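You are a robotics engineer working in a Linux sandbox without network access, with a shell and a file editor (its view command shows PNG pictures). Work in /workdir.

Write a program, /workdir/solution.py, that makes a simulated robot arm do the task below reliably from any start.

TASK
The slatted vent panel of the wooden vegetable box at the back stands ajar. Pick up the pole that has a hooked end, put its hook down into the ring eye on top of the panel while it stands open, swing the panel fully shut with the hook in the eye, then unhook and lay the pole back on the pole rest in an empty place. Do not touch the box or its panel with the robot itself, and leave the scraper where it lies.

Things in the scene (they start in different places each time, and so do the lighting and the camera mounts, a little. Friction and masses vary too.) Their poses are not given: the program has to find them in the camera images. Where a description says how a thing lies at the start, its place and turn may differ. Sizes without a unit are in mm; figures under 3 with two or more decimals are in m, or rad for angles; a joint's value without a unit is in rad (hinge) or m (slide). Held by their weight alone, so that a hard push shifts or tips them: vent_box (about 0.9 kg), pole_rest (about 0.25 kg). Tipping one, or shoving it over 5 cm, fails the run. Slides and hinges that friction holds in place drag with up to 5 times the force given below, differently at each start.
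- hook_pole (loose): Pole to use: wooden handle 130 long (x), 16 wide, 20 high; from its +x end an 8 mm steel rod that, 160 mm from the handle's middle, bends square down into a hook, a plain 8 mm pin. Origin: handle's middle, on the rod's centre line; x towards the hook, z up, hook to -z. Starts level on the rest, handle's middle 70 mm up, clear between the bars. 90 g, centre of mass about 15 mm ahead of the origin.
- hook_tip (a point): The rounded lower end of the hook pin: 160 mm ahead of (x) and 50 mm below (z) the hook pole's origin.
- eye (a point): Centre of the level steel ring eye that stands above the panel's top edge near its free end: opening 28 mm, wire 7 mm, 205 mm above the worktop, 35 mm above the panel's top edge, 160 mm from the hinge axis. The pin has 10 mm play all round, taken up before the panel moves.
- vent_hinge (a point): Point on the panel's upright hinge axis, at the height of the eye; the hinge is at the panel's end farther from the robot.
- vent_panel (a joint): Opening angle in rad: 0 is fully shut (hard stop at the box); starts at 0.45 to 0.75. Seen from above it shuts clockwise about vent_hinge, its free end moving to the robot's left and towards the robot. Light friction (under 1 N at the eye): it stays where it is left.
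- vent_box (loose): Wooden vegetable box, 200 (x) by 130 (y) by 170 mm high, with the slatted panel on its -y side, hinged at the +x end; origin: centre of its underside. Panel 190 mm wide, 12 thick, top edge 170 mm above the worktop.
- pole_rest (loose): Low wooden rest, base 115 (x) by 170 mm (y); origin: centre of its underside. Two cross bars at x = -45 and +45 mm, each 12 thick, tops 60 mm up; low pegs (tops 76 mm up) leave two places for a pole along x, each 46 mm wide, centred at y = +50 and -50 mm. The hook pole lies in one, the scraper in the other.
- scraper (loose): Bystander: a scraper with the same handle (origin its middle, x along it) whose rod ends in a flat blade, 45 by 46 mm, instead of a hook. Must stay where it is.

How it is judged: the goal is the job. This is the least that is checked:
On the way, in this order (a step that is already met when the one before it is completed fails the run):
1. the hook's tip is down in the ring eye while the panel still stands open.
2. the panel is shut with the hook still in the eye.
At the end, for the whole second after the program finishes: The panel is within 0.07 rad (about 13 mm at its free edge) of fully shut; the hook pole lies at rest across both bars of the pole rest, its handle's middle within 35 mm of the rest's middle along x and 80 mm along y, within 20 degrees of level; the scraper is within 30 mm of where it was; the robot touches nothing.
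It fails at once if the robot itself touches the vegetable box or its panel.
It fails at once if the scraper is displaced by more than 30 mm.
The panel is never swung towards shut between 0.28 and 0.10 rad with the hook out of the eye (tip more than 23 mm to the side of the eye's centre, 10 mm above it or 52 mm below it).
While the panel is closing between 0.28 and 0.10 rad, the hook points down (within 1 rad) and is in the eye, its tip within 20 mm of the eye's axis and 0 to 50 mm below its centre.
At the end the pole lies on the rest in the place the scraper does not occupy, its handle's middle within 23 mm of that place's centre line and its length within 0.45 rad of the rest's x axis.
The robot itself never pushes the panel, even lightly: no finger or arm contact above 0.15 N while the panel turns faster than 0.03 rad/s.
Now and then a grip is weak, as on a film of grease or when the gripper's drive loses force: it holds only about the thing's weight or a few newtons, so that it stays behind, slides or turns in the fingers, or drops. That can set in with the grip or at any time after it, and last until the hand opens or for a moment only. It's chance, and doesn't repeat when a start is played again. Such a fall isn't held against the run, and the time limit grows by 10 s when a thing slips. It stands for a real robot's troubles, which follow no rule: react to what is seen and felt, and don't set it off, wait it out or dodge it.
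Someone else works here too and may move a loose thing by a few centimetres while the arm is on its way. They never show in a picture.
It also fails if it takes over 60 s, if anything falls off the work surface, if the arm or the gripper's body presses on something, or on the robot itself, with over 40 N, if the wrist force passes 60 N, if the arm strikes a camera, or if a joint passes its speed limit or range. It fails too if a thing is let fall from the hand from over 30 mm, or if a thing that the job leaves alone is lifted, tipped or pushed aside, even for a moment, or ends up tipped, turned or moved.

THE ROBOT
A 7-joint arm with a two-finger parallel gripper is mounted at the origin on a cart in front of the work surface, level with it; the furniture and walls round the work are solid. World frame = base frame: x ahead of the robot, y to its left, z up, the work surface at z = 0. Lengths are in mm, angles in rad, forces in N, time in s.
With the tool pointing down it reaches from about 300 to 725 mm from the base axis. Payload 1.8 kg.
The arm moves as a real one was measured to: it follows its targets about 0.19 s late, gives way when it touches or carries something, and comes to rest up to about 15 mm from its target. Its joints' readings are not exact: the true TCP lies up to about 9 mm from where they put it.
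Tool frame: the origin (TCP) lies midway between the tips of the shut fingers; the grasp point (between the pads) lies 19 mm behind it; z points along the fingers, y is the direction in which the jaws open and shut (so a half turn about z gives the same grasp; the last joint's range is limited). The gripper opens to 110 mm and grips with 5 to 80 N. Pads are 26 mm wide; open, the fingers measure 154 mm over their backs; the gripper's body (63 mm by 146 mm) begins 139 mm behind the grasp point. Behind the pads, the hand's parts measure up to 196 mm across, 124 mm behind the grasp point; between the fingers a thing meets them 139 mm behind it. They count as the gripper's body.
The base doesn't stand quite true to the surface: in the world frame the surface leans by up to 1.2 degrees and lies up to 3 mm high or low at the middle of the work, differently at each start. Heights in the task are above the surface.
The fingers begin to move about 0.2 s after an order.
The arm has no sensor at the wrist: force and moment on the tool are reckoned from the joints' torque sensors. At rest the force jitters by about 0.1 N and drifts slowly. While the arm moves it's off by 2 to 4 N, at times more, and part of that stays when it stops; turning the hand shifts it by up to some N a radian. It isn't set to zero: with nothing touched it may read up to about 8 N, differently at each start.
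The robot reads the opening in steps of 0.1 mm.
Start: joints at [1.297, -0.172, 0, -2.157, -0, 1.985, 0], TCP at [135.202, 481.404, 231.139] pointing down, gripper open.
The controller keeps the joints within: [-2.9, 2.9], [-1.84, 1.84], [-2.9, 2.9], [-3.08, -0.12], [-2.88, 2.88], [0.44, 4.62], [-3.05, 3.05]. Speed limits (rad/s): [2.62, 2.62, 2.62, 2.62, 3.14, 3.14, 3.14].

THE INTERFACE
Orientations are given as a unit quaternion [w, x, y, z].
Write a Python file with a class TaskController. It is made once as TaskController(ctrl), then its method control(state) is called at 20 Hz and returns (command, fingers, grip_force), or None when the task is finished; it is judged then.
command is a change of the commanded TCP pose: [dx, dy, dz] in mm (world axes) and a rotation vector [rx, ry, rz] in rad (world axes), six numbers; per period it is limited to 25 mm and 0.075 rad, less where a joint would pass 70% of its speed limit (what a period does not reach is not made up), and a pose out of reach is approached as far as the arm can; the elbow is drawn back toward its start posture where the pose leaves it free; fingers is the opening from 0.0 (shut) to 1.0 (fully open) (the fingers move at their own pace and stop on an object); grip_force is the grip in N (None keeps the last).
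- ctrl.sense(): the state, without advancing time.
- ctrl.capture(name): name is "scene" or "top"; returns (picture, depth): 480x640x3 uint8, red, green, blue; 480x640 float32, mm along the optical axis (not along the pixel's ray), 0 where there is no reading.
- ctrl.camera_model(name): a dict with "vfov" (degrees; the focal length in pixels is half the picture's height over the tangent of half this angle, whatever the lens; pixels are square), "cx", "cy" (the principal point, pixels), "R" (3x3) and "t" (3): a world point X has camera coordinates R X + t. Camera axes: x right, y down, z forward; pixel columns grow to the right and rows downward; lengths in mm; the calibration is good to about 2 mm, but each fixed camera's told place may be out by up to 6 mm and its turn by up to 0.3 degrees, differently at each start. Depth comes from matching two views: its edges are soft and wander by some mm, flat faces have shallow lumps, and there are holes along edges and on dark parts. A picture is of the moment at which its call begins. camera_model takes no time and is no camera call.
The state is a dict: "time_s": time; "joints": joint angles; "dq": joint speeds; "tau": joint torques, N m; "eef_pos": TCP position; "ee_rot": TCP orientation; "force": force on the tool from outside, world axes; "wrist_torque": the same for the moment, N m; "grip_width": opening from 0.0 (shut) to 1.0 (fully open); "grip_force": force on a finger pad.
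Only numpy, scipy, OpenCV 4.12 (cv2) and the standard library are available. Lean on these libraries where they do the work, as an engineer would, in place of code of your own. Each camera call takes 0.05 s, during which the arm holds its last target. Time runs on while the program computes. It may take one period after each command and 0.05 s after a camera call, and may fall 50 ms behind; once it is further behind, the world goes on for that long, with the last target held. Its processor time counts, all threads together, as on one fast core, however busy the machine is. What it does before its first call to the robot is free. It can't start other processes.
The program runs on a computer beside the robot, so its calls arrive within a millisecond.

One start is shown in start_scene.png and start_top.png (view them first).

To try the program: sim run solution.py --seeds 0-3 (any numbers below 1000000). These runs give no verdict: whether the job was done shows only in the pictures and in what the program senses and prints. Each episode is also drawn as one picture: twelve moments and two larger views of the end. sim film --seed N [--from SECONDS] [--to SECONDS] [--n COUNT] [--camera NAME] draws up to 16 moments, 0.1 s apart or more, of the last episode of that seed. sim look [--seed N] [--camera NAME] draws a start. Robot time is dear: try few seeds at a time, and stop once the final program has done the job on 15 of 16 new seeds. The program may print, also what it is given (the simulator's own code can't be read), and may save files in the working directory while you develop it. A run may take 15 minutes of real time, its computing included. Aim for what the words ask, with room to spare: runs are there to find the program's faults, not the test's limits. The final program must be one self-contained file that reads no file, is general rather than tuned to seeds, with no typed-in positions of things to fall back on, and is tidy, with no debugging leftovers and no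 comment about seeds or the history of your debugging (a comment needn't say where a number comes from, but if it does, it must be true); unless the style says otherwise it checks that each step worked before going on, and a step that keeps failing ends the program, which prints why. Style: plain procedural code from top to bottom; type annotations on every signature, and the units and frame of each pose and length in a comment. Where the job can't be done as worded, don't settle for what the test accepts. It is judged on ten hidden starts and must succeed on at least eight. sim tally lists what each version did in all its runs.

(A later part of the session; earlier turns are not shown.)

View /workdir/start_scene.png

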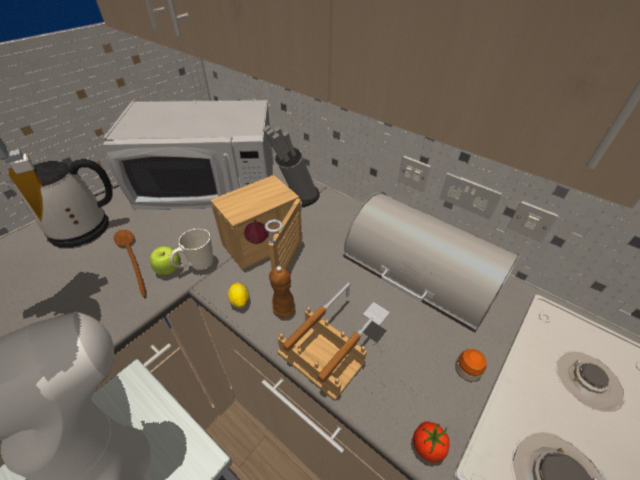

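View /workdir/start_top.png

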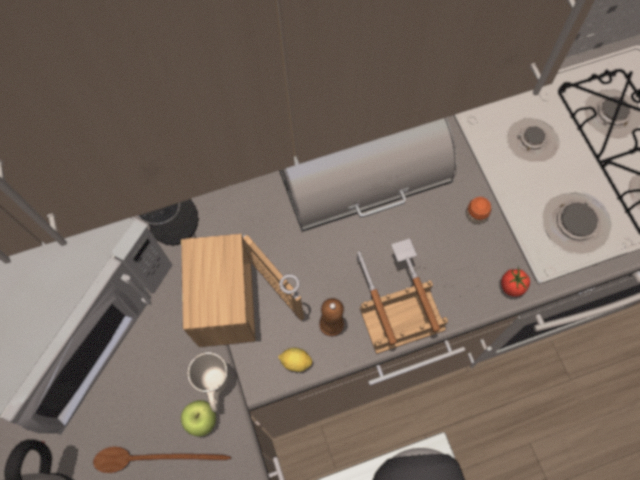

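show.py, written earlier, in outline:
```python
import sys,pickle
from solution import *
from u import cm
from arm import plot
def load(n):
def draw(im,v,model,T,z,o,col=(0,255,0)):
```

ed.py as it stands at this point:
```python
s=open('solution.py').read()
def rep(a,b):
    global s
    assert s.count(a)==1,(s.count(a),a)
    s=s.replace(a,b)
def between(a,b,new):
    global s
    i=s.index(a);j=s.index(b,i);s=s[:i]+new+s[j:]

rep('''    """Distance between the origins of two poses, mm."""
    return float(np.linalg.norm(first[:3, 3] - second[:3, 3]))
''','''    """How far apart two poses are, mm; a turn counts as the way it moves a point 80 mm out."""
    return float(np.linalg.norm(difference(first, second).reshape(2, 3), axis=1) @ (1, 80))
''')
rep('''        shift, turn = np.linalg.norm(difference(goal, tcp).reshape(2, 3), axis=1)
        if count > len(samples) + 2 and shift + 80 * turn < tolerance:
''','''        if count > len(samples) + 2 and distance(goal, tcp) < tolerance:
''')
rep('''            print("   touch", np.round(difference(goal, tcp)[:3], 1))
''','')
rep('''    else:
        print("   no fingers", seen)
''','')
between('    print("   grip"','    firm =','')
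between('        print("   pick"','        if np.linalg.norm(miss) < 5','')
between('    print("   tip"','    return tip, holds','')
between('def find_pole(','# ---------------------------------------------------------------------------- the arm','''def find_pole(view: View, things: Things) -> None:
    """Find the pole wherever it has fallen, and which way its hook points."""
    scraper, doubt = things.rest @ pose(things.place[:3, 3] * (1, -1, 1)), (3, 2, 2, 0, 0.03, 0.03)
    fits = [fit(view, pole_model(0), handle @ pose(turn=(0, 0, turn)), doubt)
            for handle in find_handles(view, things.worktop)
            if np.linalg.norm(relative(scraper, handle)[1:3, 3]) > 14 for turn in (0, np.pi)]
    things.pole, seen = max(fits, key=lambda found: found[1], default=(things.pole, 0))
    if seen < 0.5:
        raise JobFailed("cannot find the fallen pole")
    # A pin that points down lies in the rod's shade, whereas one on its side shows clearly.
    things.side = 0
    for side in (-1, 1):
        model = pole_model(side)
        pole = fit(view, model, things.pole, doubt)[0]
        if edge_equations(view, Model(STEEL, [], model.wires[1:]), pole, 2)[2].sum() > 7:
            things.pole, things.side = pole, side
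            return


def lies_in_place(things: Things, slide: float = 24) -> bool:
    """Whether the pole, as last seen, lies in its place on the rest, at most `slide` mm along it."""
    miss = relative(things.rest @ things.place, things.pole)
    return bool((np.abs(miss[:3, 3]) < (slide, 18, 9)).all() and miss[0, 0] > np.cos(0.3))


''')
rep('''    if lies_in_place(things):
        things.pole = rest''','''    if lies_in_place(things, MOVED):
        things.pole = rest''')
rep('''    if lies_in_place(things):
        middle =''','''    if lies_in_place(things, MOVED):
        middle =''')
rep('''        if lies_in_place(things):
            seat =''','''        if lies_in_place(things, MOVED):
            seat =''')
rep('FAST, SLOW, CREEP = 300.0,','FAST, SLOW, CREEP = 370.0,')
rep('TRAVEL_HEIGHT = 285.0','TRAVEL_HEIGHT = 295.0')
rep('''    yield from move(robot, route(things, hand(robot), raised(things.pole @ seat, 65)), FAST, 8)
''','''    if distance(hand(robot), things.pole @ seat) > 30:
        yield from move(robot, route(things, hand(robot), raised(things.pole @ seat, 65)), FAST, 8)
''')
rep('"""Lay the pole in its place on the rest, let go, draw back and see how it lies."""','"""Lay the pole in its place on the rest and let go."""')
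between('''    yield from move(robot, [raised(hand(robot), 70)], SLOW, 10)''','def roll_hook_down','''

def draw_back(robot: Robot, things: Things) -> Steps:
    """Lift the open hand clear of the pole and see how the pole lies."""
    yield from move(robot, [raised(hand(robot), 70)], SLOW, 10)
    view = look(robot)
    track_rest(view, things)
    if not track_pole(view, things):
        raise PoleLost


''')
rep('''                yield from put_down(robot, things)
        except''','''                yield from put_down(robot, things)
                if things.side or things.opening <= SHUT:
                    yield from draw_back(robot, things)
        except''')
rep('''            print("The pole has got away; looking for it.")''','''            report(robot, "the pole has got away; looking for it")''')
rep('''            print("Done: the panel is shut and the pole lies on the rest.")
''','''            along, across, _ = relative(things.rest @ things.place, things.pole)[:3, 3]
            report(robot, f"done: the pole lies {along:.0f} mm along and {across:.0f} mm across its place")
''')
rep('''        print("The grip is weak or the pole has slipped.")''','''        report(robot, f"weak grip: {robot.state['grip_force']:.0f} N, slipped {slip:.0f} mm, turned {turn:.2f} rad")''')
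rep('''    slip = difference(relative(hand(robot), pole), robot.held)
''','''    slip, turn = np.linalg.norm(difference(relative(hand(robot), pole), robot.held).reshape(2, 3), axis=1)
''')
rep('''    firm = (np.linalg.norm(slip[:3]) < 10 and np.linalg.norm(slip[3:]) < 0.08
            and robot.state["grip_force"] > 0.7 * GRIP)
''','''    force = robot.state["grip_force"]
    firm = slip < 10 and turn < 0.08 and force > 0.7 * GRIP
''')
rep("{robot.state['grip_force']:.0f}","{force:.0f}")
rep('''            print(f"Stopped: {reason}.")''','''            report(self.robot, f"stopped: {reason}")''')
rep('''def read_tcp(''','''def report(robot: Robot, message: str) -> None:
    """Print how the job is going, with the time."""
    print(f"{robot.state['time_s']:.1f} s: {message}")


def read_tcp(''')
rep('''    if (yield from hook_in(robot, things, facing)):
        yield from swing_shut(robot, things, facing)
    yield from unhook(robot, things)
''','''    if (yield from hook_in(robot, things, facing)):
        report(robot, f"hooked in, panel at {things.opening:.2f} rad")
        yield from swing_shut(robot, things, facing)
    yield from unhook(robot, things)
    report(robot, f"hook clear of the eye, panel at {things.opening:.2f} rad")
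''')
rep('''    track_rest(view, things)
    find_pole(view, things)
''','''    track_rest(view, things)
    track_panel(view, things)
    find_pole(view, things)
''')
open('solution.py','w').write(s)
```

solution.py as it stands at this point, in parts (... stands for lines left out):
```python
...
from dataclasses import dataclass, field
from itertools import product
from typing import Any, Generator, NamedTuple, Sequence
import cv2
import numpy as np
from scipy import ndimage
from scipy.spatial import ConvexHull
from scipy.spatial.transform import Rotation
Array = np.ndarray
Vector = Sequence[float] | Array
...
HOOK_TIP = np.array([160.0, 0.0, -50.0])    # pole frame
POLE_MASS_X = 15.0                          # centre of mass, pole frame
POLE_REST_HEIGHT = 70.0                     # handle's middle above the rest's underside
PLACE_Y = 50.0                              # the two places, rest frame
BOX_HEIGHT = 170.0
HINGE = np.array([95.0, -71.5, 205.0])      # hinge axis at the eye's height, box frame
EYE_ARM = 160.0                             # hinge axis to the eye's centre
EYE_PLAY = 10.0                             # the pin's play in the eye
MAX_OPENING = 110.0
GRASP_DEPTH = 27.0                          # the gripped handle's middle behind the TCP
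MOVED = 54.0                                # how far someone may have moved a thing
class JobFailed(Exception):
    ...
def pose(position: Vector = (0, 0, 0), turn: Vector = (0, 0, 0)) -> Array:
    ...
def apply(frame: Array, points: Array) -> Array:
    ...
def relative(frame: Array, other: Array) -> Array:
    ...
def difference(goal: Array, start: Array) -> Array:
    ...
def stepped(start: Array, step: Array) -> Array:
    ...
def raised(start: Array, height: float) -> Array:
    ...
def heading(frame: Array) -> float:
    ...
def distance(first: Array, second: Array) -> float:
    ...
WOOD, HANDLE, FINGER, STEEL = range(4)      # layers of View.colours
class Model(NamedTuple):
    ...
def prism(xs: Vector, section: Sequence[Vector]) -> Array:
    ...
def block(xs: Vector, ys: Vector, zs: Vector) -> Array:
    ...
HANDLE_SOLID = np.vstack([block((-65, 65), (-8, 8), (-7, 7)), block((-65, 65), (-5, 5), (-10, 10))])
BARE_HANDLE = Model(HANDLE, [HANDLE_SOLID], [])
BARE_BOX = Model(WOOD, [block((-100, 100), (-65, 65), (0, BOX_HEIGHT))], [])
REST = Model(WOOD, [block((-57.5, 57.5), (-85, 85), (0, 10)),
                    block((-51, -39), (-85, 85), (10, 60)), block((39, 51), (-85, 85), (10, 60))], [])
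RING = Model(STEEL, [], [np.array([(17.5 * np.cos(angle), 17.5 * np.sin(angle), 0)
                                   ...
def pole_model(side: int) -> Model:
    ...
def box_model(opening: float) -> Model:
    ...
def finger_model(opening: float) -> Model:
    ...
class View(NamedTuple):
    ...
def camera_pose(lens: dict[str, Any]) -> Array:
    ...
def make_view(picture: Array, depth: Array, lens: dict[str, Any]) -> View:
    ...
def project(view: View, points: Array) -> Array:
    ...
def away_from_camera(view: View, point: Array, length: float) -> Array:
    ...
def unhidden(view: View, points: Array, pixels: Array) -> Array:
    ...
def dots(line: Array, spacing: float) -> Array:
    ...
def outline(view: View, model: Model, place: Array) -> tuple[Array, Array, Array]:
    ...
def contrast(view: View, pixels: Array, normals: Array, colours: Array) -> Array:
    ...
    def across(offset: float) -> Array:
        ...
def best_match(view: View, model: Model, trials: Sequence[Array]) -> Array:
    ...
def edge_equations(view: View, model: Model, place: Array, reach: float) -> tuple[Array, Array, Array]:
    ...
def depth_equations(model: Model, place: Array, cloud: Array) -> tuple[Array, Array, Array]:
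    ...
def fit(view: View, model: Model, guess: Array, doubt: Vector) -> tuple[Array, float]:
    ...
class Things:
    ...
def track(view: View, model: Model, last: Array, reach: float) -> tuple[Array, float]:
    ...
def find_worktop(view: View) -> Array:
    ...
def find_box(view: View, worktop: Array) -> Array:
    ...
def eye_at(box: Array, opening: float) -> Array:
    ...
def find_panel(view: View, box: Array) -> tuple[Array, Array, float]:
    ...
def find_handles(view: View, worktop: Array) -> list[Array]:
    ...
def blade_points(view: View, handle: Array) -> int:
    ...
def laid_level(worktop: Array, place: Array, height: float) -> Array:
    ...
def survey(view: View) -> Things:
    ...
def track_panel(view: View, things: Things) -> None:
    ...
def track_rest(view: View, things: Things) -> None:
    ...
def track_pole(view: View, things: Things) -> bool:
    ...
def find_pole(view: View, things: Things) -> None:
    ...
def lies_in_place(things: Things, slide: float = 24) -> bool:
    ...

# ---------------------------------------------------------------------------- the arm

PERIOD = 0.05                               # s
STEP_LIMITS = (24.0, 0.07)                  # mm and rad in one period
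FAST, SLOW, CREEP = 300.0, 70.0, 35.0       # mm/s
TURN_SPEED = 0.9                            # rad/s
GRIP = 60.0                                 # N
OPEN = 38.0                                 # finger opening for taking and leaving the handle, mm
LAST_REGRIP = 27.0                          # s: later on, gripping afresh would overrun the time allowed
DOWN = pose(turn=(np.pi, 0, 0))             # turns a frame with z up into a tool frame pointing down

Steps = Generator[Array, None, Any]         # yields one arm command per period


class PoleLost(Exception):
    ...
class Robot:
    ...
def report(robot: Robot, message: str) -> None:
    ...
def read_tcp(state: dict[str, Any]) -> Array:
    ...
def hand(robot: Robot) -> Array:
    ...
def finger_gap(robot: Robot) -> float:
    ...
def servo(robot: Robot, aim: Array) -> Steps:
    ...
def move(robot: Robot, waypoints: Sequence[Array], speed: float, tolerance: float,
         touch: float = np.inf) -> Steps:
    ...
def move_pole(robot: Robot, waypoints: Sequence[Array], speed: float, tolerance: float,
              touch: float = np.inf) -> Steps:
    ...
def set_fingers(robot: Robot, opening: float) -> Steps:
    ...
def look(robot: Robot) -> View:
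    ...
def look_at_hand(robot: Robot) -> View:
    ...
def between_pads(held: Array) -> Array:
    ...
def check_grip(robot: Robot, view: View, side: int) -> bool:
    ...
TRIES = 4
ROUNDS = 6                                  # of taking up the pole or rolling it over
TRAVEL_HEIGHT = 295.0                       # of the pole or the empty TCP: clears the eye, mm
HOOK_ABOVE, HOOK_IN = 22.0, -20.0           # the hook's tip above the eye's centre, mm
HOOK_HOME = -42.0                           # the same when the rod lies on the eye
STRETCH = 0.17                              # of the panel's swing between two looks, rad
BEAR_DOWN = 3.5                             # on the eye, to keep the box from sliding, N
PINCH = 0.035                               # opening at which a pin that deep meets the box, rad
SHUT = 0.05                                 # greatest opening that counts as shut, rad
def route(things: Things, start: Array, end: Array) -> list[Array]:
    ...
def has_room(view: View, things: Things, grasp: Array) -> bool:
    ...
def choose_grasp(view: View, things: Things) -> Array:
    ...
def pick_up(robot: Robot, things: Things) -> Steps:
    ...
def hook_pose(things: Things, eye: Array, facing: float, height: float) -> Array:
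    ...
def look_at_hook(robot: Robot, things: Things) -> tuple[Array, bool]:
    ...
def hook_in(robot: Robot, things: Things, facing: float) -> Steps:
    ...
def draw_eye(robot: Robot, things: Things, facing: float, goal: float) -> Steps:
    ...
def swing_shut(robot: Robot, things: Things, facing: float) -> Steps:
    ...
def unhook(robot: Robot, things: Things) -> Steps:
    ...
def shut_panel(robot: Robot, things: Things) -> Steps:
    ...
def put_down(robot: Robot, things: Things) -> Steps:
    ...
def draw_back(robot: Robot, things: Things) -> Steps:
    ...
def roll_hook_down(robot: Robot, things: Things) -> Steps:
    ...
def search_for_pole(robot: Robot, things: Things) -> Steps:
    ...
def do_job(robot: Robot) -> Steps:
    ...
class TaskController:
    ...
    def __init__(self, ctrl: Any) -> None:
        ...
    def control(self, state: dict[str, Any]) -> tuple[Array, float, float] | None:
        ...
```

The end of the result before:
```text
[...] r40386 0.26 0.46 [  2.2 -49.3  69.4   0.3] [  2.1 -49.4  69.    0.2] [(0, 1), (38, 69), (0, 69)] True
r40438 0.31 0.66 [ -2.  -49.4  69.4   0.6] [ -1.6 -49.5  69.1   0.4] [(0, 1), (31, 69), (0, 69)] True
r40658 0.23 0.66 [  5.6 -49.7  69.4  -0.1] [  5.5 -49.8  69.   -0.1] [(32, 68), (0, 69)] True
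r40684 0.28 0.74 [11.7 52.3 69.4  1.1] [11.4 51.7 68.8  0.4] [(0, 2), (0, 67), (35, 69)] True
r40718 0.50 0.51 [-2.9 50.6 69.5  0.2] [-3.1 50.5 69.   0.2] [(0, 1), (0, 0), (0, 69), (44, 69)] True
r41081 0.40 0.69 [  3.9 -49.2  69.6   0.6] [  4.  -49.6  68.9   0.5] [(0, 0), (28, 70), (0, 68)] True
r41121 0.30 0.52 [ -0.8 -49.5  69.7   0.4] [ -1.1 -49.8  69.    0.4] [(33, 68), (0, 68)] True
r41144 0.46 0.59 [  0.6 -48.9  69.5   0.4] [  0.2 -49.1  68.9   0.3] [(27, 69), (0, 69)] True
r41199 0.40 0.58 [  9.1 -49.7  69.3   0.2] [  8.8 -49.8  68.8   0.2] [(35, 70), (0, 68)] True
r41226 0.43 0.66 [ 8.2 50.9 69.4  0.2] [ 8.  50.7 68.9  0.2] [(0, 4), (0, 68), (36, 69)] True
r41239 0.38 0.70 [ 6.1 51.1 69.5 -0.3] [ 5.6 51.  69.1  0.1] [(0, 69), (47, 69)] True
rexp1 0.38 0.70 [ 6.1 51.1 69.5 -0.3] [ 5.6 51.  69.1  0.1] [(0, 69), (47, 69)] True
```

```bash
cd /workdir && sed -i 's/LAST_REGRIP = 27.0/LAST_REGRIP = 24.0/' solution.py && cat solution.py hook.py log.py > dev.py; sim run dev.py --seeds 42
```

```text
seed 42: ran (40.54 s, 5.19 s of it while the program computed)
  peaks (forces smoothed over 0.04 s; joint_speed as a share of its limit): {'wrist_N': 5.69, 'joint_speed': 0.24}
  printed:
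    log 41239
         12.8 tip [-4.5  5.6 19.4] open 0.710 [615.6 214. ] -0.133 F [-2.2 -3.7  0.1] None pitch -0.00
         14.0 tip [ 1.9  0.1 23.1] open 0.713 [615.  213.6] -0.134 F [-2.8 -4.8  0.4] None pitch -0.00
         16.0 tip [  1.9   0.2 -23. ] open 0.706 [615.5 214.1] -0.128 F [-3.5 -3.7  0.7] None pitch 0.01
    16.0 s: hooked in, panel at 0.71 rad
         17.4 tip [  5.8   6.8 -18.6] open 0.687 [615.2 226.8] -0.228 F [-3.1 -5.2 -0.9] None pitch 0.02
    17.4 s: the box comes along; bearing down on the eye
         21.2 tip [  2.1   9.7 -42.5] open 0.530 [615.1 228.5] -0.245 F [-4.9 -6.4  2.7] 3.500165234992039 pitch -0.02
         23.2 tip [  5.1   8.3 -41.8] open 0.333 [616.2 229.4] -0.235 F [-4.3 -5.6  3.2] 3.500165234992039 pitch -0.08
         25.2 tip [  3.4   8.9 -41.8] open 0.158 [616.8 230.1] -0.239 F [-3.1 -6.7  2.7] 3.500165234992039 pitch -0.12
         27.1 tip [  4.1  10.6 -43.2] open 0.036 [616.7 230.7] -0.244 F [-5.6 -6.   3.7] 3.500165234992039 pitch -0.17
         29.6 tip [  0.4   8.  -23.4] open 0.016 [618.2 233.2] -0.258 F [-4.1 -6.  -0.5] None pitch -0.15
         31.4 tip [-0.1  5.2 23.2] open 0.011 [618.1 232.8] -0.257 F [-3.2 -4.  -1.5] None pitch -0.16
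    31.4 s: hook clear of the eye, panel at 0.01 rad, box shifted by 19 mm
    38.7 s: done: the pole lies -1 mm along and -1 mm across its place
seed 42 drawn, picture: /workdir/pics/film_72_42.png
1 run
```

```bash
cd /workdir && cat > t23.py <<'E'
from show import *
import glob
log,S=load('41239');P=[]
for st,pic,v in S:
    if st['time_s']<3 or st['eef_pos'][1]>-100: continue
    T=read_tcp(st);c=v.cloud.reshape(-1,3);c=c[np.isfinite(c[:,0])];L=apply(np.linalg.inv(T),c)
    k=(c[:,2]>T[2,3]+180)&(c[:,2]>260)&(np.abs(L[:,1])<130)&(L[:,0]>-60)&(L[:,0]<170)&(L[:,2]>-520)&~((c[:,0]>595)&(c[:,2]>470));P.append(L[k])
P=np.vstack(P)
for z in range(-180,-520,-30):
    k=P[(P[:,2]<z)&(P[:,2]>z-30)]
    if len(k)>20: print(z,len(k),np.percentile(k[:,0],99.5).round(),np.percentile(k[:,1],[.5,99.5]))
c=S[0][2].cloud.reshape(-1,3)
for y in range(-400,400,100):
    k=c[(c[:,1]>y)&(c[:,1]<y+100)&(c[:,2]>440)&(c[:,0]>500)&(c[:,0]<660)]
    if len(k)>20: print('cab',y,np.percentile(k[:,0],[1,50]),np.percentile(k[:,2],.3).round())
P=P[::20]
for fn in sorted(glob.glob('data/r[0-9]*.pkl')):
    log=pickle.load(open(fn,'rb'))[0];b=(1e9,)
    for l in log:
        W=apply(read_tcp(l[0]),P);g=np.hypot(np.maximum(605-W[:,0],0),np.maximum(480-W[:,2],0));b=min(b,(np.percentile(g,.5).round(),round(l[0]['time_s'],1),tuple(l[0]['eef_pos'].round().tolist())))
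    print(fn,b)
E
python t23.py
```

```text
-180 3682 50.0 [-70.1  74.6]
-210 5747 86.0 [-62.3  74.9]
-240 4265 92.0 [-28.9  78.9]
-270 5606 64.0 [-5.1 70.7]
-300 2205 85.0 [-5.9 45.8]
-330 2641 74.0 [-90.9  47.6]
-360 5812 144.0 [-120.8   53. ]
-390 13212 132.0 [-126.1   44.6]
-420 3675 16.0 [-25.6  29.3]
cab -400 [625.4 628.4] 475.0
cab -300 [625.1 628.6] 475.0
cab -200 [625.2 628.6] 473.0
cab -100 [625.6 628.8] 476.0
cab 0 [625.3 628.9] 476.0
cab 100 [624.7 628.3] 476.0
cab 200 [624.5 628.1] 476.0
cab 300 [596.  628.2] 472.0
data/r38896.pkl (np.float64(93.0), 10.2, (435.0, -66.0, 257.0))
data/r39392.pkl (np.float64(2.0), 23.9, (499.0, -134.0, 226.0))
data/r39460.pkl (np.float64(87.0), 22.2, (443.0, -266.0, 212.0))
data/r39472.pkl (np.float64(73.0), 3.6, (448.0, -176.0, 222.0))
data/r39725.pkl (np.float64(53.0), 4.0, (468.0, -299.0, 213.0))
data/r39874.pkl (np.float64(57.0), 10.6, (483.0, -86.0, 255.0))
data/r39876.pkl (np.float64(54.0), 22.3, (473.0, -252.0, 209.0))
data/r39906.pkl (np.float64(76.0), 10.2, (457.0, -71.0, 261.0))
data/r40266.pkl (np.float64(51.0), 21.1, (481.0, -255.0, 212.0))
data/r40385.pkl (np.float64(56.0), 4.0, (482.0, -250.0, 209.0))
data/r40386.pkl (np.float64(97.0), 10.7, (435.0, -211.0, 250.0))
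data/r40438.pkl (np.float64(49.0), 13.2, (489.0, 80.0, 250.0))
data/r40658.pkl (np.float64(89.0), 4.1, (435.0, -334.0, 213.0))
data/r40684.pkl (np.float64(71.0), 3.4, (453.0, -114.0, 218.0))
data/r40718.pkl (np.float64(65.0), 3.7, (458.0, -211.0, 217.0))
data/r41081.pkl (np.float64(57.0), 23.6, (473.0, -231.0, 210.0))
data/r41121.pkl (np.float64(69.0), 4.1, (465.0, -259.0, 212.0))
data/r41144.pkl (np.float64(64.0), 10.4, (472.0, 83.0, 249.0))
data/r41199.pkl (np.float64(84.0), 16.1, (443.0, -301.0, 212.0))
data/r41226.pkl (np.float64(89.0), 25.0, (438.0, -177.0, 207.0))
data/r41239.pkl (np.float64(30.0), 33.9, (460.0, -246.0, 226.0))
```

```bash
cd /workdir && sed -i 's/^GRIP = 60.0 /GRIP = 75.0 /' solution.py && sed -n '/^# -* the job/,$p' solution.py; awk 'length>112{print FILENAME": "FNR}' solution.py; python - <<'E'
import ast
t=ast.parse(open('/workdir/solution.py').read())
names=[n.id for n in ast.walk(t) if isinstance(n,ast.Name) and isinstance(n.ctx,ast.Load)]
for n in t.body:
    if isinstance(n,(ast.FunctionDef,ast.ClassDef)) and n.name not in names: print('unused',n.name)
    if isinstance(n,(ast.Import,ast.ImportFrom)):
        for a in n.names:
            if (a.asname or a.name) not in names: print('unused import',a.name)
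for n in ast.walk(t):
    if isinstance(n,ast.Name) and isinstance(n.ctx,ast.Store) and n.id not in names: print('unused var',n.id,n.lineno)
    if isinstance(n,ast.FunctionDef):
        if n.returns is None or any(a.annotation is None and a.arg!='self' for a in n.args.args): print('no annotation',n.name)
E
```

```text
# ---------------------------------------------------------------------------- the job

TRIES = 4
ROUNDS = 6                                  # of taking up the pole or rolling it over
TRAVEL_HEIGHT = 295.0                       # of the pole or the empty TCP: clears the eye, mm
HOOK_ABOVE, HOOK_IN = 22.0, -20.0           # the hook's tip above the eye's centre, mm
HOOK_HOME = -42.0                           # the same when the rod lies on the eye
STRETCH = 0.17                              # of the panel's swing between two looks, rad
BEAR_DOWN = 3.5                             # on the eye, to keep the box from sliding, N
PINCH = 0.035                               # opening at which a pin that deep meets the box, rad
SHUT = 0.05                                 # greatest opening that counts as shut, rad


def route(things: Things, start: Array, end: Array) -> list[Array]:
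    """Waypoints from one pose to another: straight if near, else up, round the base and down."""
    if np.linalg.norm((end - start)[:2, 3]) < 60:
        return [raised(start, max(end[2, 3] - start[2, 3], 0)), end]
    up, over = (raised(place, max(TRAVEL_HEIGHT - relative(things.worktop, place)[2, 3], 0))
                for place in (start, end))
    halfway = stepped(up, difference(over, up) / 2)
    halfway[:2, 3] *= max(1, 380 / np.linalg.norm(halfway[:2, 3]))
    return [up, halfway, over, end]


def has_room(view: View, things: Things, grasp: Array) -> bool:
    """Whether the open hand can come down to a TCP pose beside the pole without meeting anything."""
    points = view.cloud[apply(np.linalg.inv(things.worktop), view.cloud)[..., 2] > 20]
    x, y, z = np.abs(apply(np.linalg.inv(grasp), points)).T
    heights = (0, 70, 130, 150, 220)        # above the TCP, and the hand's half sizes there, mm
    inside = ((x < np.interp(z, heights, (16, 20, 24, 40, 40))) & (z < heights[-1])
              & (y < np.interp(z, heights, (24, 55, 64, 78, 78))))
    return np.sum(inside & ((y > 16) | (z > 50))) < 15


def choose_grasp(view: View, things: Things) -> Array:
    """TCP pose in the pole's frame: as near to its centre of mass as there is room for the fingers."""
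    pole = relative(things.worktop, things.pole)
    if pole[2, 2] < np.cos(0.6):
        raise JobFailed("the fallen pole stands too steeply to be picked up")
    if lies_in_place(things, MOVED):
        middle = -relative(things.rest, things.pole)[0, 3]
        return pose((np.clip(POLE_MASS_X, middle - 15, middle + 15), 0, -GRASP_DEPTH)) @ DOWN
    for along in POLE_MASS_X + np.array([0, -15, 15, -30]):
        depth = min(GRASP_DEPTH, pole[2, 3] + along * pole[2, 0] - 2)
        grasp = pose((along, 0, -depth)) @ DOWN
        if has_room(view, things, things.pole @ grasp):
            return grasp
    raise JobFailed("there is no room for the fingers round the fallen pole")


def pick_up(robot: Robot, things: Things) -> Steps:
    """Go to the pole, grip it and lift it a little. Returns whether the grip holds."""
    seat = choose_grasp(look(robot), things)
    if distance(hand(robot), things.pole @ seat) > 30:
        yield from move(robot, route(things, hand(robot), raised(things.pole @ seat, 65)), FAST, 8)
    for _ in range(TRIES):
        view = look_at_hand(robot)
        track_rest(view, things)
        if not track_pole(view, things):
            raise PoleLost
        if lies_in_place(things, MOVED):
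            seat = choose_grasp(view, things)
        grasp = things.pole @ seat
        miss = relative(grasp, hand(robot))[:3, 3]
        if np.linalg.norm(miss) < 5:
            break
        if np.linalg.norm(miss[:2]) > 20:
            yield from move(robot, route(things, hand(robot), raised(grasp, 65)), 2 * SLOW, 4)
        else:
            yield from move(robot, [raised(grasp, np.clip(-miss[2], 0, 50)), grasp], SLOW, 3, 8)
    else:
        raise JobFailed("cannot bring the fingers round the pole's handle")
    yield from set_fingers(robot, 0)
    robot.held = between_pads(relative(hand(robot), things.pole))
    yield from move(robot, [raised(grasp, 20)], CREEP, 8)
    return check_grip(robot, look_at_hand(robot), things.side)


def hook_pose(things: Things, eye: Array, facing: float, height: float) -> Array:
    """Pose of the level pole, heading `facing` rad, with its tip `height` mm above an eye pose."""
    tip = relative(things.worktop, eye)[:3, 3] + (0, 0, height)
    return things.worktop @ pose(tip, (0, 0, facing)) @ pose(-HOOK_TIP)


def look_at_hook(robot: Robot, things: Things) -> tuple[Array, bool]:
    """Look at the eye. Returns where the hook's tip is (eye frame, mm) and whether the grip held."""
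    view = look_at_hand(robot)
    track_panel(view, things)
    holds = check_grip(robot, view, things.side)
    tip = apply(relative(things.eye, hand(robot) @ robot.held), HOOK_TIP)
    return tip, holds


def hook_in(robot: Robot, things: Things, facing: float) -> Steps:
    """From above the eye, line the hook up and lower it in. Returns whether the grip still holds."""
    for _ in range(2 * TRIES):
        tip, holds = look_at_hook(robot, things)
        aside = np.linalg.norm(tip[:2])
        if not holds or (aside < EYE_PLAY + 2 and tip[2] < HOOK_IN / 2):
            return holds
        above, inside = (hook_pose(things, things.eye, facing, height) for height in (HOOK_ABOVE, HOOK_IN))
        if aside < 4:
            yield from move_pole(robot, [inside], CREEP, 4, 6)
        else:
            clear = raised(hand(robot) @ robot.held, max(HOOK_ABOVE - tip[2], 0))
            yield from move_pole(robot, [clear, above], SLOW, 2.5)
    raise JobFailed("cannot get the hook into the eye")


def draw_eye(robot: Robot, things: Things, facing: float, goal: float) -> Steps:
    """Draw the eye along its arc to the opening `goal`, rad. Returns the upward force reading, N."""
    # Eye frame, mm: the pin runs ahead and presses the panel home. It keeps a little towards the
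    # hinge, where its push is least apt to turn the box.
    lead = pose((2, EYE_PLAY + 1.5, 0))
    height = HOOK_IN if robot.bearing is None else HOOK_HOME
    arc = [hook_pose(things, eye_at(things.box, opening) @ lead, facing, height)
           for opening in np.linspace(things.opening, goal, 4)]
    return (yield from move_pole(robot, arc, SLOW, 6 if goal else 2.5))


def swing_shut(robot: Robot, things: Things, facing: float) -> Steps:
    """Swing the panel a stretch at a time until it is shut or the grip slips.

    Where the hinge is so stiff that the box comes along, the rod bears down on the eye to hold the box.
    """
    start, last_pushes = things.box, 0
    for _ in range(3 * TRIES):
        goal = things.opening * (1 - 1 / max(round(things.opening / STRETCH), 1))
        lift = yield from draw_eye(robot, things, facing, goal if robot.bearing is None else max(goal, PINCH))
        _, holds = look_at_hook(robot, things)
        last_pushes += things.opening < SHUT
        if not holds or things.opening < 0.4 * SHUT or last_pushes > 2:
            return
        if np.linalg.norm((things.box - start)[:2, 3]) > 42:
            raise JobFailed("the hinge is too stiff: the box is being dragged along")
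        nearly_shut = things.opening < 2 * PINCH
        if robot.bearing is None and not nearly_shut and distance(things.box, start) > 7:
            report(robot, "the box comes along; bearing down on the eye")
            yield from move_pole(robot, [hook_pose(things, things.eye, facing, HOOK_HOME)], CREEP, 3, 5)
            robot.bearing = lift + BEAR_DOWN
        elif robot.bearing is not None and nearly_shut:
            robot.bearing = None
            yield from move(robot, [raised(hand(robot), HOOK_IN - HOOK_HOME)], SLOW, 5)
    raise JobFailed("the panel will not shut")


def unhook(robot: Robot, things: Things) -> Steps:
    """Take the rod off the eye, bring the pin to its middle, lift it out, and see that it is out."""
    robot.bearing = None
    tip = apply(relative(things.eye, hand(robot) @ robot.held), HOOK_TIP)
    for _ in range(TRIES):
        if tip[2] > HOOK_ABOVE / 2:
            return
        pole = hand(robot) @ robot.held
        in_eye = np.linalg.norm(tip[:2]) < 2 * EYE_PLAY
        centred = pose(-things.eye[:3, :2] @ tip[:2]) @ pole if in_eye else pole
        ease = max(HOOK_IN - tip[2], 0)
        path = [raised(pole, ease), raised(centred, ease), raised(centred, HOOK_ABOVE - tip[2])]
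        yield from move_pole(robot, path, 1.5 * CREEP, 8)
        tip, _ = look_at_hook(robot, things)
    raise JobFailed("cannot get the hook out of the eye")


def shut_panel(robot: Robot, things: Things) -> Steps:
    """Carry the pole to the eye and shut the panel with it; gives up early if the grip slips."""
    box = things.box
    sight = things.eye[:3, 3] - camera_pose(robot.ctrl.camera_model("scene"))[:3, 3]
    facing = np.arctan2(sight[1], sight[0]) - 0.95      # the camera then sees the hook from the side
    above = hook_pose(things, things.eye, facing, HOOK_ABOVE)
    yield from move_pole(robot, route(things, hand(robot) @ robot.held, above), FAST, 3)
    if (yield from hook_in(robot, things, facing)):
        report(robot, f"hooked in, panel at {things.opening:.2f} rad")
        yield from swing_shut(robot, things, facing)
    yield from unhook(robot, things)
    shift = np.linalg.norm((things.box - box)[:2, 3])
    report(robot, f"hook clear of the eye, panel at {things.opening:.2f} rad, box shifted by {shift:.0f} mm")


def put_down(robot: Robot, things: Things) -> Steps:
    """Lay the pole in its place on the rest and let go."""
    place = things.rest @ things.place
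    if distance(hand(robot) @ robot.held, place) > 35:
        yield from move_pole(robot, route(things, hand(robot) @ robot.held, raised(place, 45)), FAST, 8)
        view = look_at_hand(robot)
        track_rest(view, things)
        check_grip(robot, view, things.side)
    # Keep the fingers clear of the bars, and leave a pole on its side room to be rolled over.
    pads = apply(np.linalg.inv(robot.held), np.array([0, 0, -GRASP_DEPTH]))[0]
    along = np.clip(-12 if things.side else 0, -12 - pads, 12 - pads).clip(-18, 18)
    place = things.rest @ things.place @ pose((along, -7 * things.side, 0))
    height = relative(place, hand(robot) @ robot.held)[2, 3]
    if height > 25:
        yield from move_pole(robot, [raised(place, 28), raised(place, 20)], SLOW, 4, 6)
    yield from move_pole(robot, [raised(place, -2)], CREEP, 4, 5)
    things.pole = place
    yield from set_fingers(robot, OPEN)


def draw_back(robot: Robot, things: Things) -> Steps:
    """Lift the open hand clear of the pole and see how the pole lies."""
    yield from move(robot, [raised(hand(robot), 70)], SLOW, 10)
    view = look(robot)
    track_rest(view, things)
    if not track_pole(view, things):
        raise PoleLost


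def roll_hook_down(robot: Robot, things: Things) -> Steps:
    """Roll the pole that lies on its side on the rest upright by pushing its hook down."""
    # Fingertip poses across the pin. The hand leans back to keep the wrist from under the cupboards.
    over, down, inward = (things.pole @ pose((HOOK_TIP[0], things.side * out, up), (0, -0.4, 0)) @ DOWN
                          for out, up in ((42, 25), (42, -22), (33, -40)))
    robot.opening = 0.0
    yield from move(robot, [raised(hand(robot), 15), raised(over, 25), over], FAST, 4)
    yield from move(robot, [down, inward], SLOW, 6, 6)
    robot.opening = OPEN
    yield from move(robot, [raised(down, 10), raised(over, 25), raised(things.pole, 110) @ DOWN], FAST, 30)


def search_for_pole(robot: Robot, things: Things) -> Steps:
    """Open the hand, take the arm out of the camera's way and look at everything again."""
    yield from set_fingers(robot, OPEN)
    towards_box = np.arctan2(things.box[1, 3], things.box[0, 3])
    aside = pose(turn=(0, 0, towards_box)) @ pose((340, 0, TRAVEL_HEIGHT + 60)) @ DOWN
    yield from move(robot, route(things, hand(robot), aside), FAST, 30)
    view = look(robot)
    track_rest(view, things)
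    track_panel(view, things)
    find_pole(view, things)


def do_job(robot: Robot) -> Steps:
    """The whole job. After a slip or a fall the pole is laid on the rest and gripped afresh."""
    things = survey(look(robot))
    for _ in range(ROUNDS):
        try:
            if things.side and lies_in_place(things):
                yield from roll_hook_down(robot, things)
                yield from search_for_pole(robot, things)
            else:
                holds = yield from pick_up(robot, things)
                if holds and not things.side and things.opening > SHUT:
                    yield from shut_panel(robot, things)
                yield from put_down(robot, things)
                if things.side or things.opening <= SHUT:
                    yield from draw_back(robot, things)
        except PoleLost:
            report(robot, "the pole has got away; looking for it")
            yield from search_for_pole(robot, things)
        if things.opening <= SHUT and lies_in_place(things) and not things.side:
            along, across, _ = relative(things.rest @ things.place, things.pole)[:3, 3]
            report(robot, f"done: the pole lies {along:.0f} mm along and {across:.0f} mm across its place")
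            return
    raise JobFailed("cannot keep hold of the pole long enough to finish")


class TaskController:
    """Runs `do_job`, one command per period."""

    def __init__(self, ctrl: Any) -> None:
        state = ctrl.sense()
        tcp = read_tcp(state)
        self.robot = Robot(ctrl, state, [tcp] * 3, tcp, tcp)
        self.steps = do_job(self.robot)

    def control(self, state: dict[str, Any]) -> tuple[Array, float, float] | None:
        self.robot.state = state
        try:
            step = next(self.steps)
        except StopIteration:
            return None
        except JobFailed as reason:
            report(self.robot, f"stopped: {reason}")
            return None
        return step, self.robot.opening / MAX_OPENING, GRIP
unused TaskController
unused var colour 94
unused var solids 95
unused var wires 96
unused var cut 97
unused var screens 98
unused var aims 525
unused var due 526
unused var target 527
unused var trim 528
unused var sightings 530
unused var bearing 533
unused var blind_looks 534
unused var _ 592
unused var _ 618
unused var _ 735
unused var _ 775
unused var _ 806
unused var _ 830
unused var _ 914
unused var _ 319
unused var _ 419
unused var _ 809
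unused var _ 839
unused var _ 930
```

```bash
cd /workdir && cat > ed6.py <<'E'
exec(open('ed.py').read().split("rep('''    \"\"\"Distance")[0])
rep('''        _, holds = look_at_hook(robot, things)
        last_pushes += things.opening < SHUT
        if not holds or things.opening < 0.4 * SHUT or last_pushes > 2:
            return
''','''        tip, holds = look_at_hook(robot, things)
        if not holds or np.linalg.norm(tip[:2]) > 2 * EYE_PLAY or tip[2] > HOOK_IN / 4:
            return
        last_pushes += things.opening < SHUT
        if things.opening < 0.4 * SHUT or last_pushes > 2:
            return
''')
rep('until it is shut or the grip slips.\n','until it is shut, the grip slips or the hook is out.\n')
rep('''            along, across, _ = relative(things.rest @ things.place, things.pole)[:3, 3]
            report(robot, f"done: the pole lies {along:.0f} mm along and {across:.0f} mm across its place")
''','''            miss = np.linalg.norm(relative(things.rest @ things.place, things.pole)[:2, 3])
            report(robot, f"done: the pole lies on the rest, {miss:.0f} mm from the middle of its place")
''')
rep("# the same when the rod lies on the eye","# the same when the rod lies on the eye, mm")
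open('solution.py','w').write(s)
E
python ed6.py; sim run solution.py --seeds 100-103
```

```text
seed 100: ran (30.5 s, 4.05 s of it while the program computed)
  peaks (forces smoothed over 0.04 s; joint_speed as a share of its limit): {'wrist_N': 2.78, 'joint_speed': 0.27}
  printed:
    15.6 s: hooked in, panel at 0.46 rad
    21.6 s: hook clear of the eye, panel at -0.01 rad, box shifted by 1 mm
    28.7 s: done: the pole lies on the rest, 1 mm from the middle of its place
seed 101: ran (30.77 s, 4.47 s of it while the program computed)
  peaks (forces smoothed over 0.04 s; joint_speed as a share of its limit): {'wrist_N': 5.45, 'joint_speed': 0.27}
  printed:
    14.9 s: hooked in, panel at 0.73 rad
    21.9 s: hook clear of the eye, panel at -0.01 rad, box shifted by 0 mm
    29.0 s: done: the pole lies on the rest, 1 mm from the middle of its place
seed 102: ran (29.57 s, 4.07 s of it while the program computed)
  peaks (forces smoothed over 0.04 s; joint_speed as a share of its limit): {'wrist_N': 3.56, 'joint_speed': 0.31}
  printed:
    14.2 s: hooked in, panel at 0.66 rad
    20.9 s: hook clear of the eye, panel at -0.02 rad, box shifted by 1 mm
    27.8 s: done: the pole lies on the rest, 1 mm from the middle of its place
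seed 103: ran (29.42 s, 4.12 s of it while the program computed)
  peaks (forces smoothed over 0.04 s; joint_speed as a share of its limit): {'wrist_N': 4.43, 'joint_speed': 0.27}
  printed:
    14.5 s: hooked in, panel at 0.49 rad
    20.7 s: hook clear of the eye, panel at -0.00 rad, box shifted by 3 mm
    27.7 s: done: the pole lies on the rest, 1 mm from the middle of its place
seed 100 drawn, picture: /workdir/pics/film_76_100.png
seed 101 drawn, picture: /workdir/pics/film_76_101.png
seed 102 drawn, picture: /workdir/pics/film_76_102.png
seed 103 drawn, picture: /workdir/pics/film_76_103.png
4 run
```

View /workdir/pics/film_76_101.png

```bash
cd /workdir && sim tally | tail -3
```

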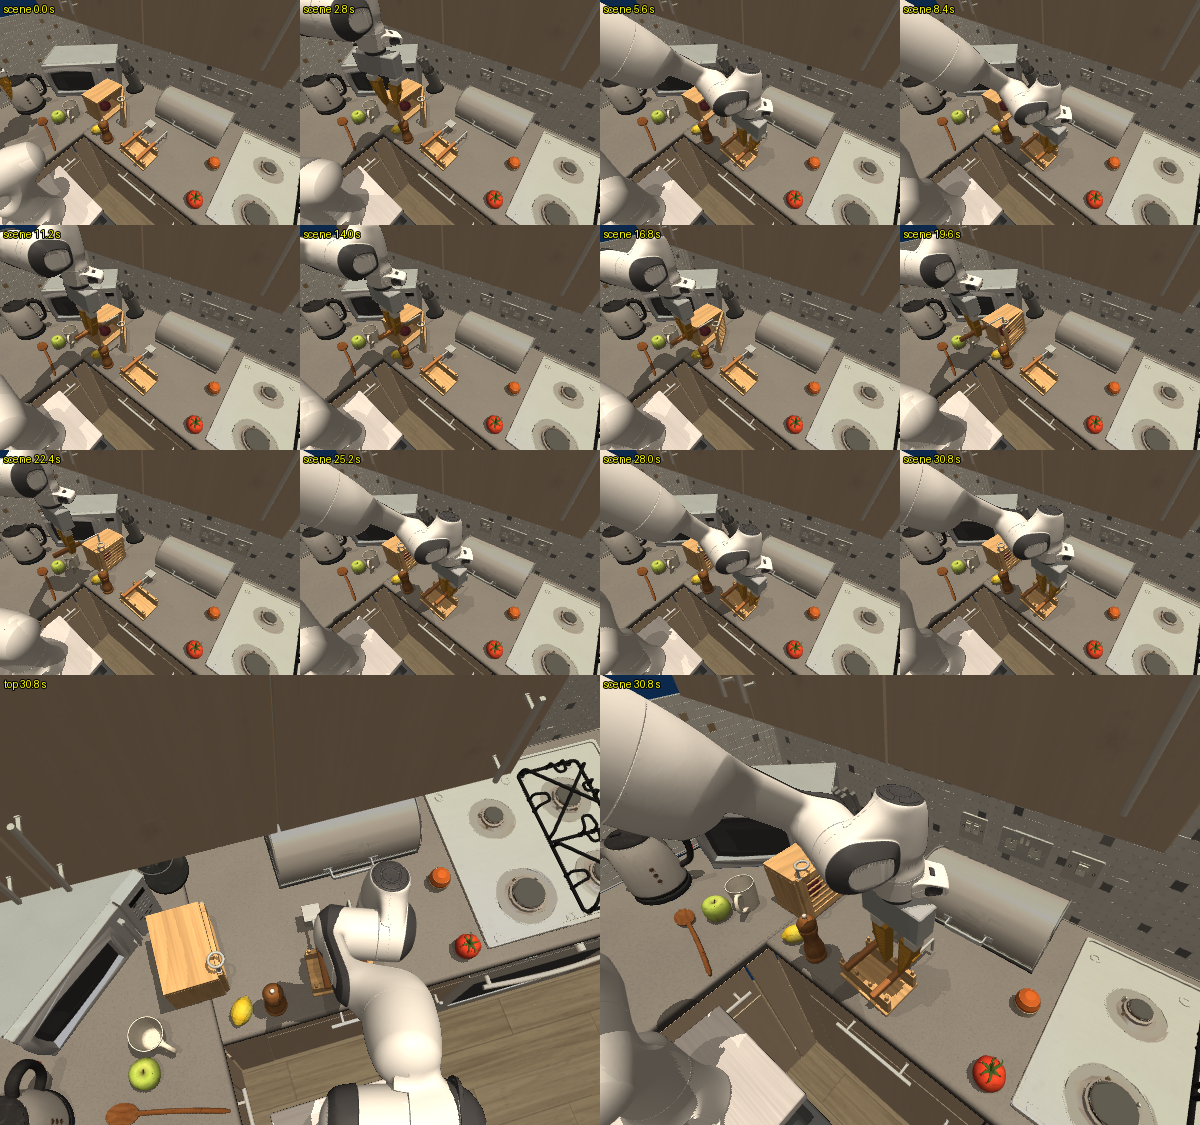

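```text
version 12, dev.py: 2 runs, on seeds 13,42; peak wrist force 6 N, highest fall 0 mm, largest shift of a thing to be left alone 0 mm
version 13, dev.py: 1 runs, on seeds 42; peak wrist force 6 N, highest fall 0 mm, largest shift of a thing to be left alone 0 mm
version 14, solution.py as it stands: 4 runs, on seeds 100-103; peak wrist force 6 N, highest fall 0 mm, largest shift of a thing to be left alone 0 mm
```

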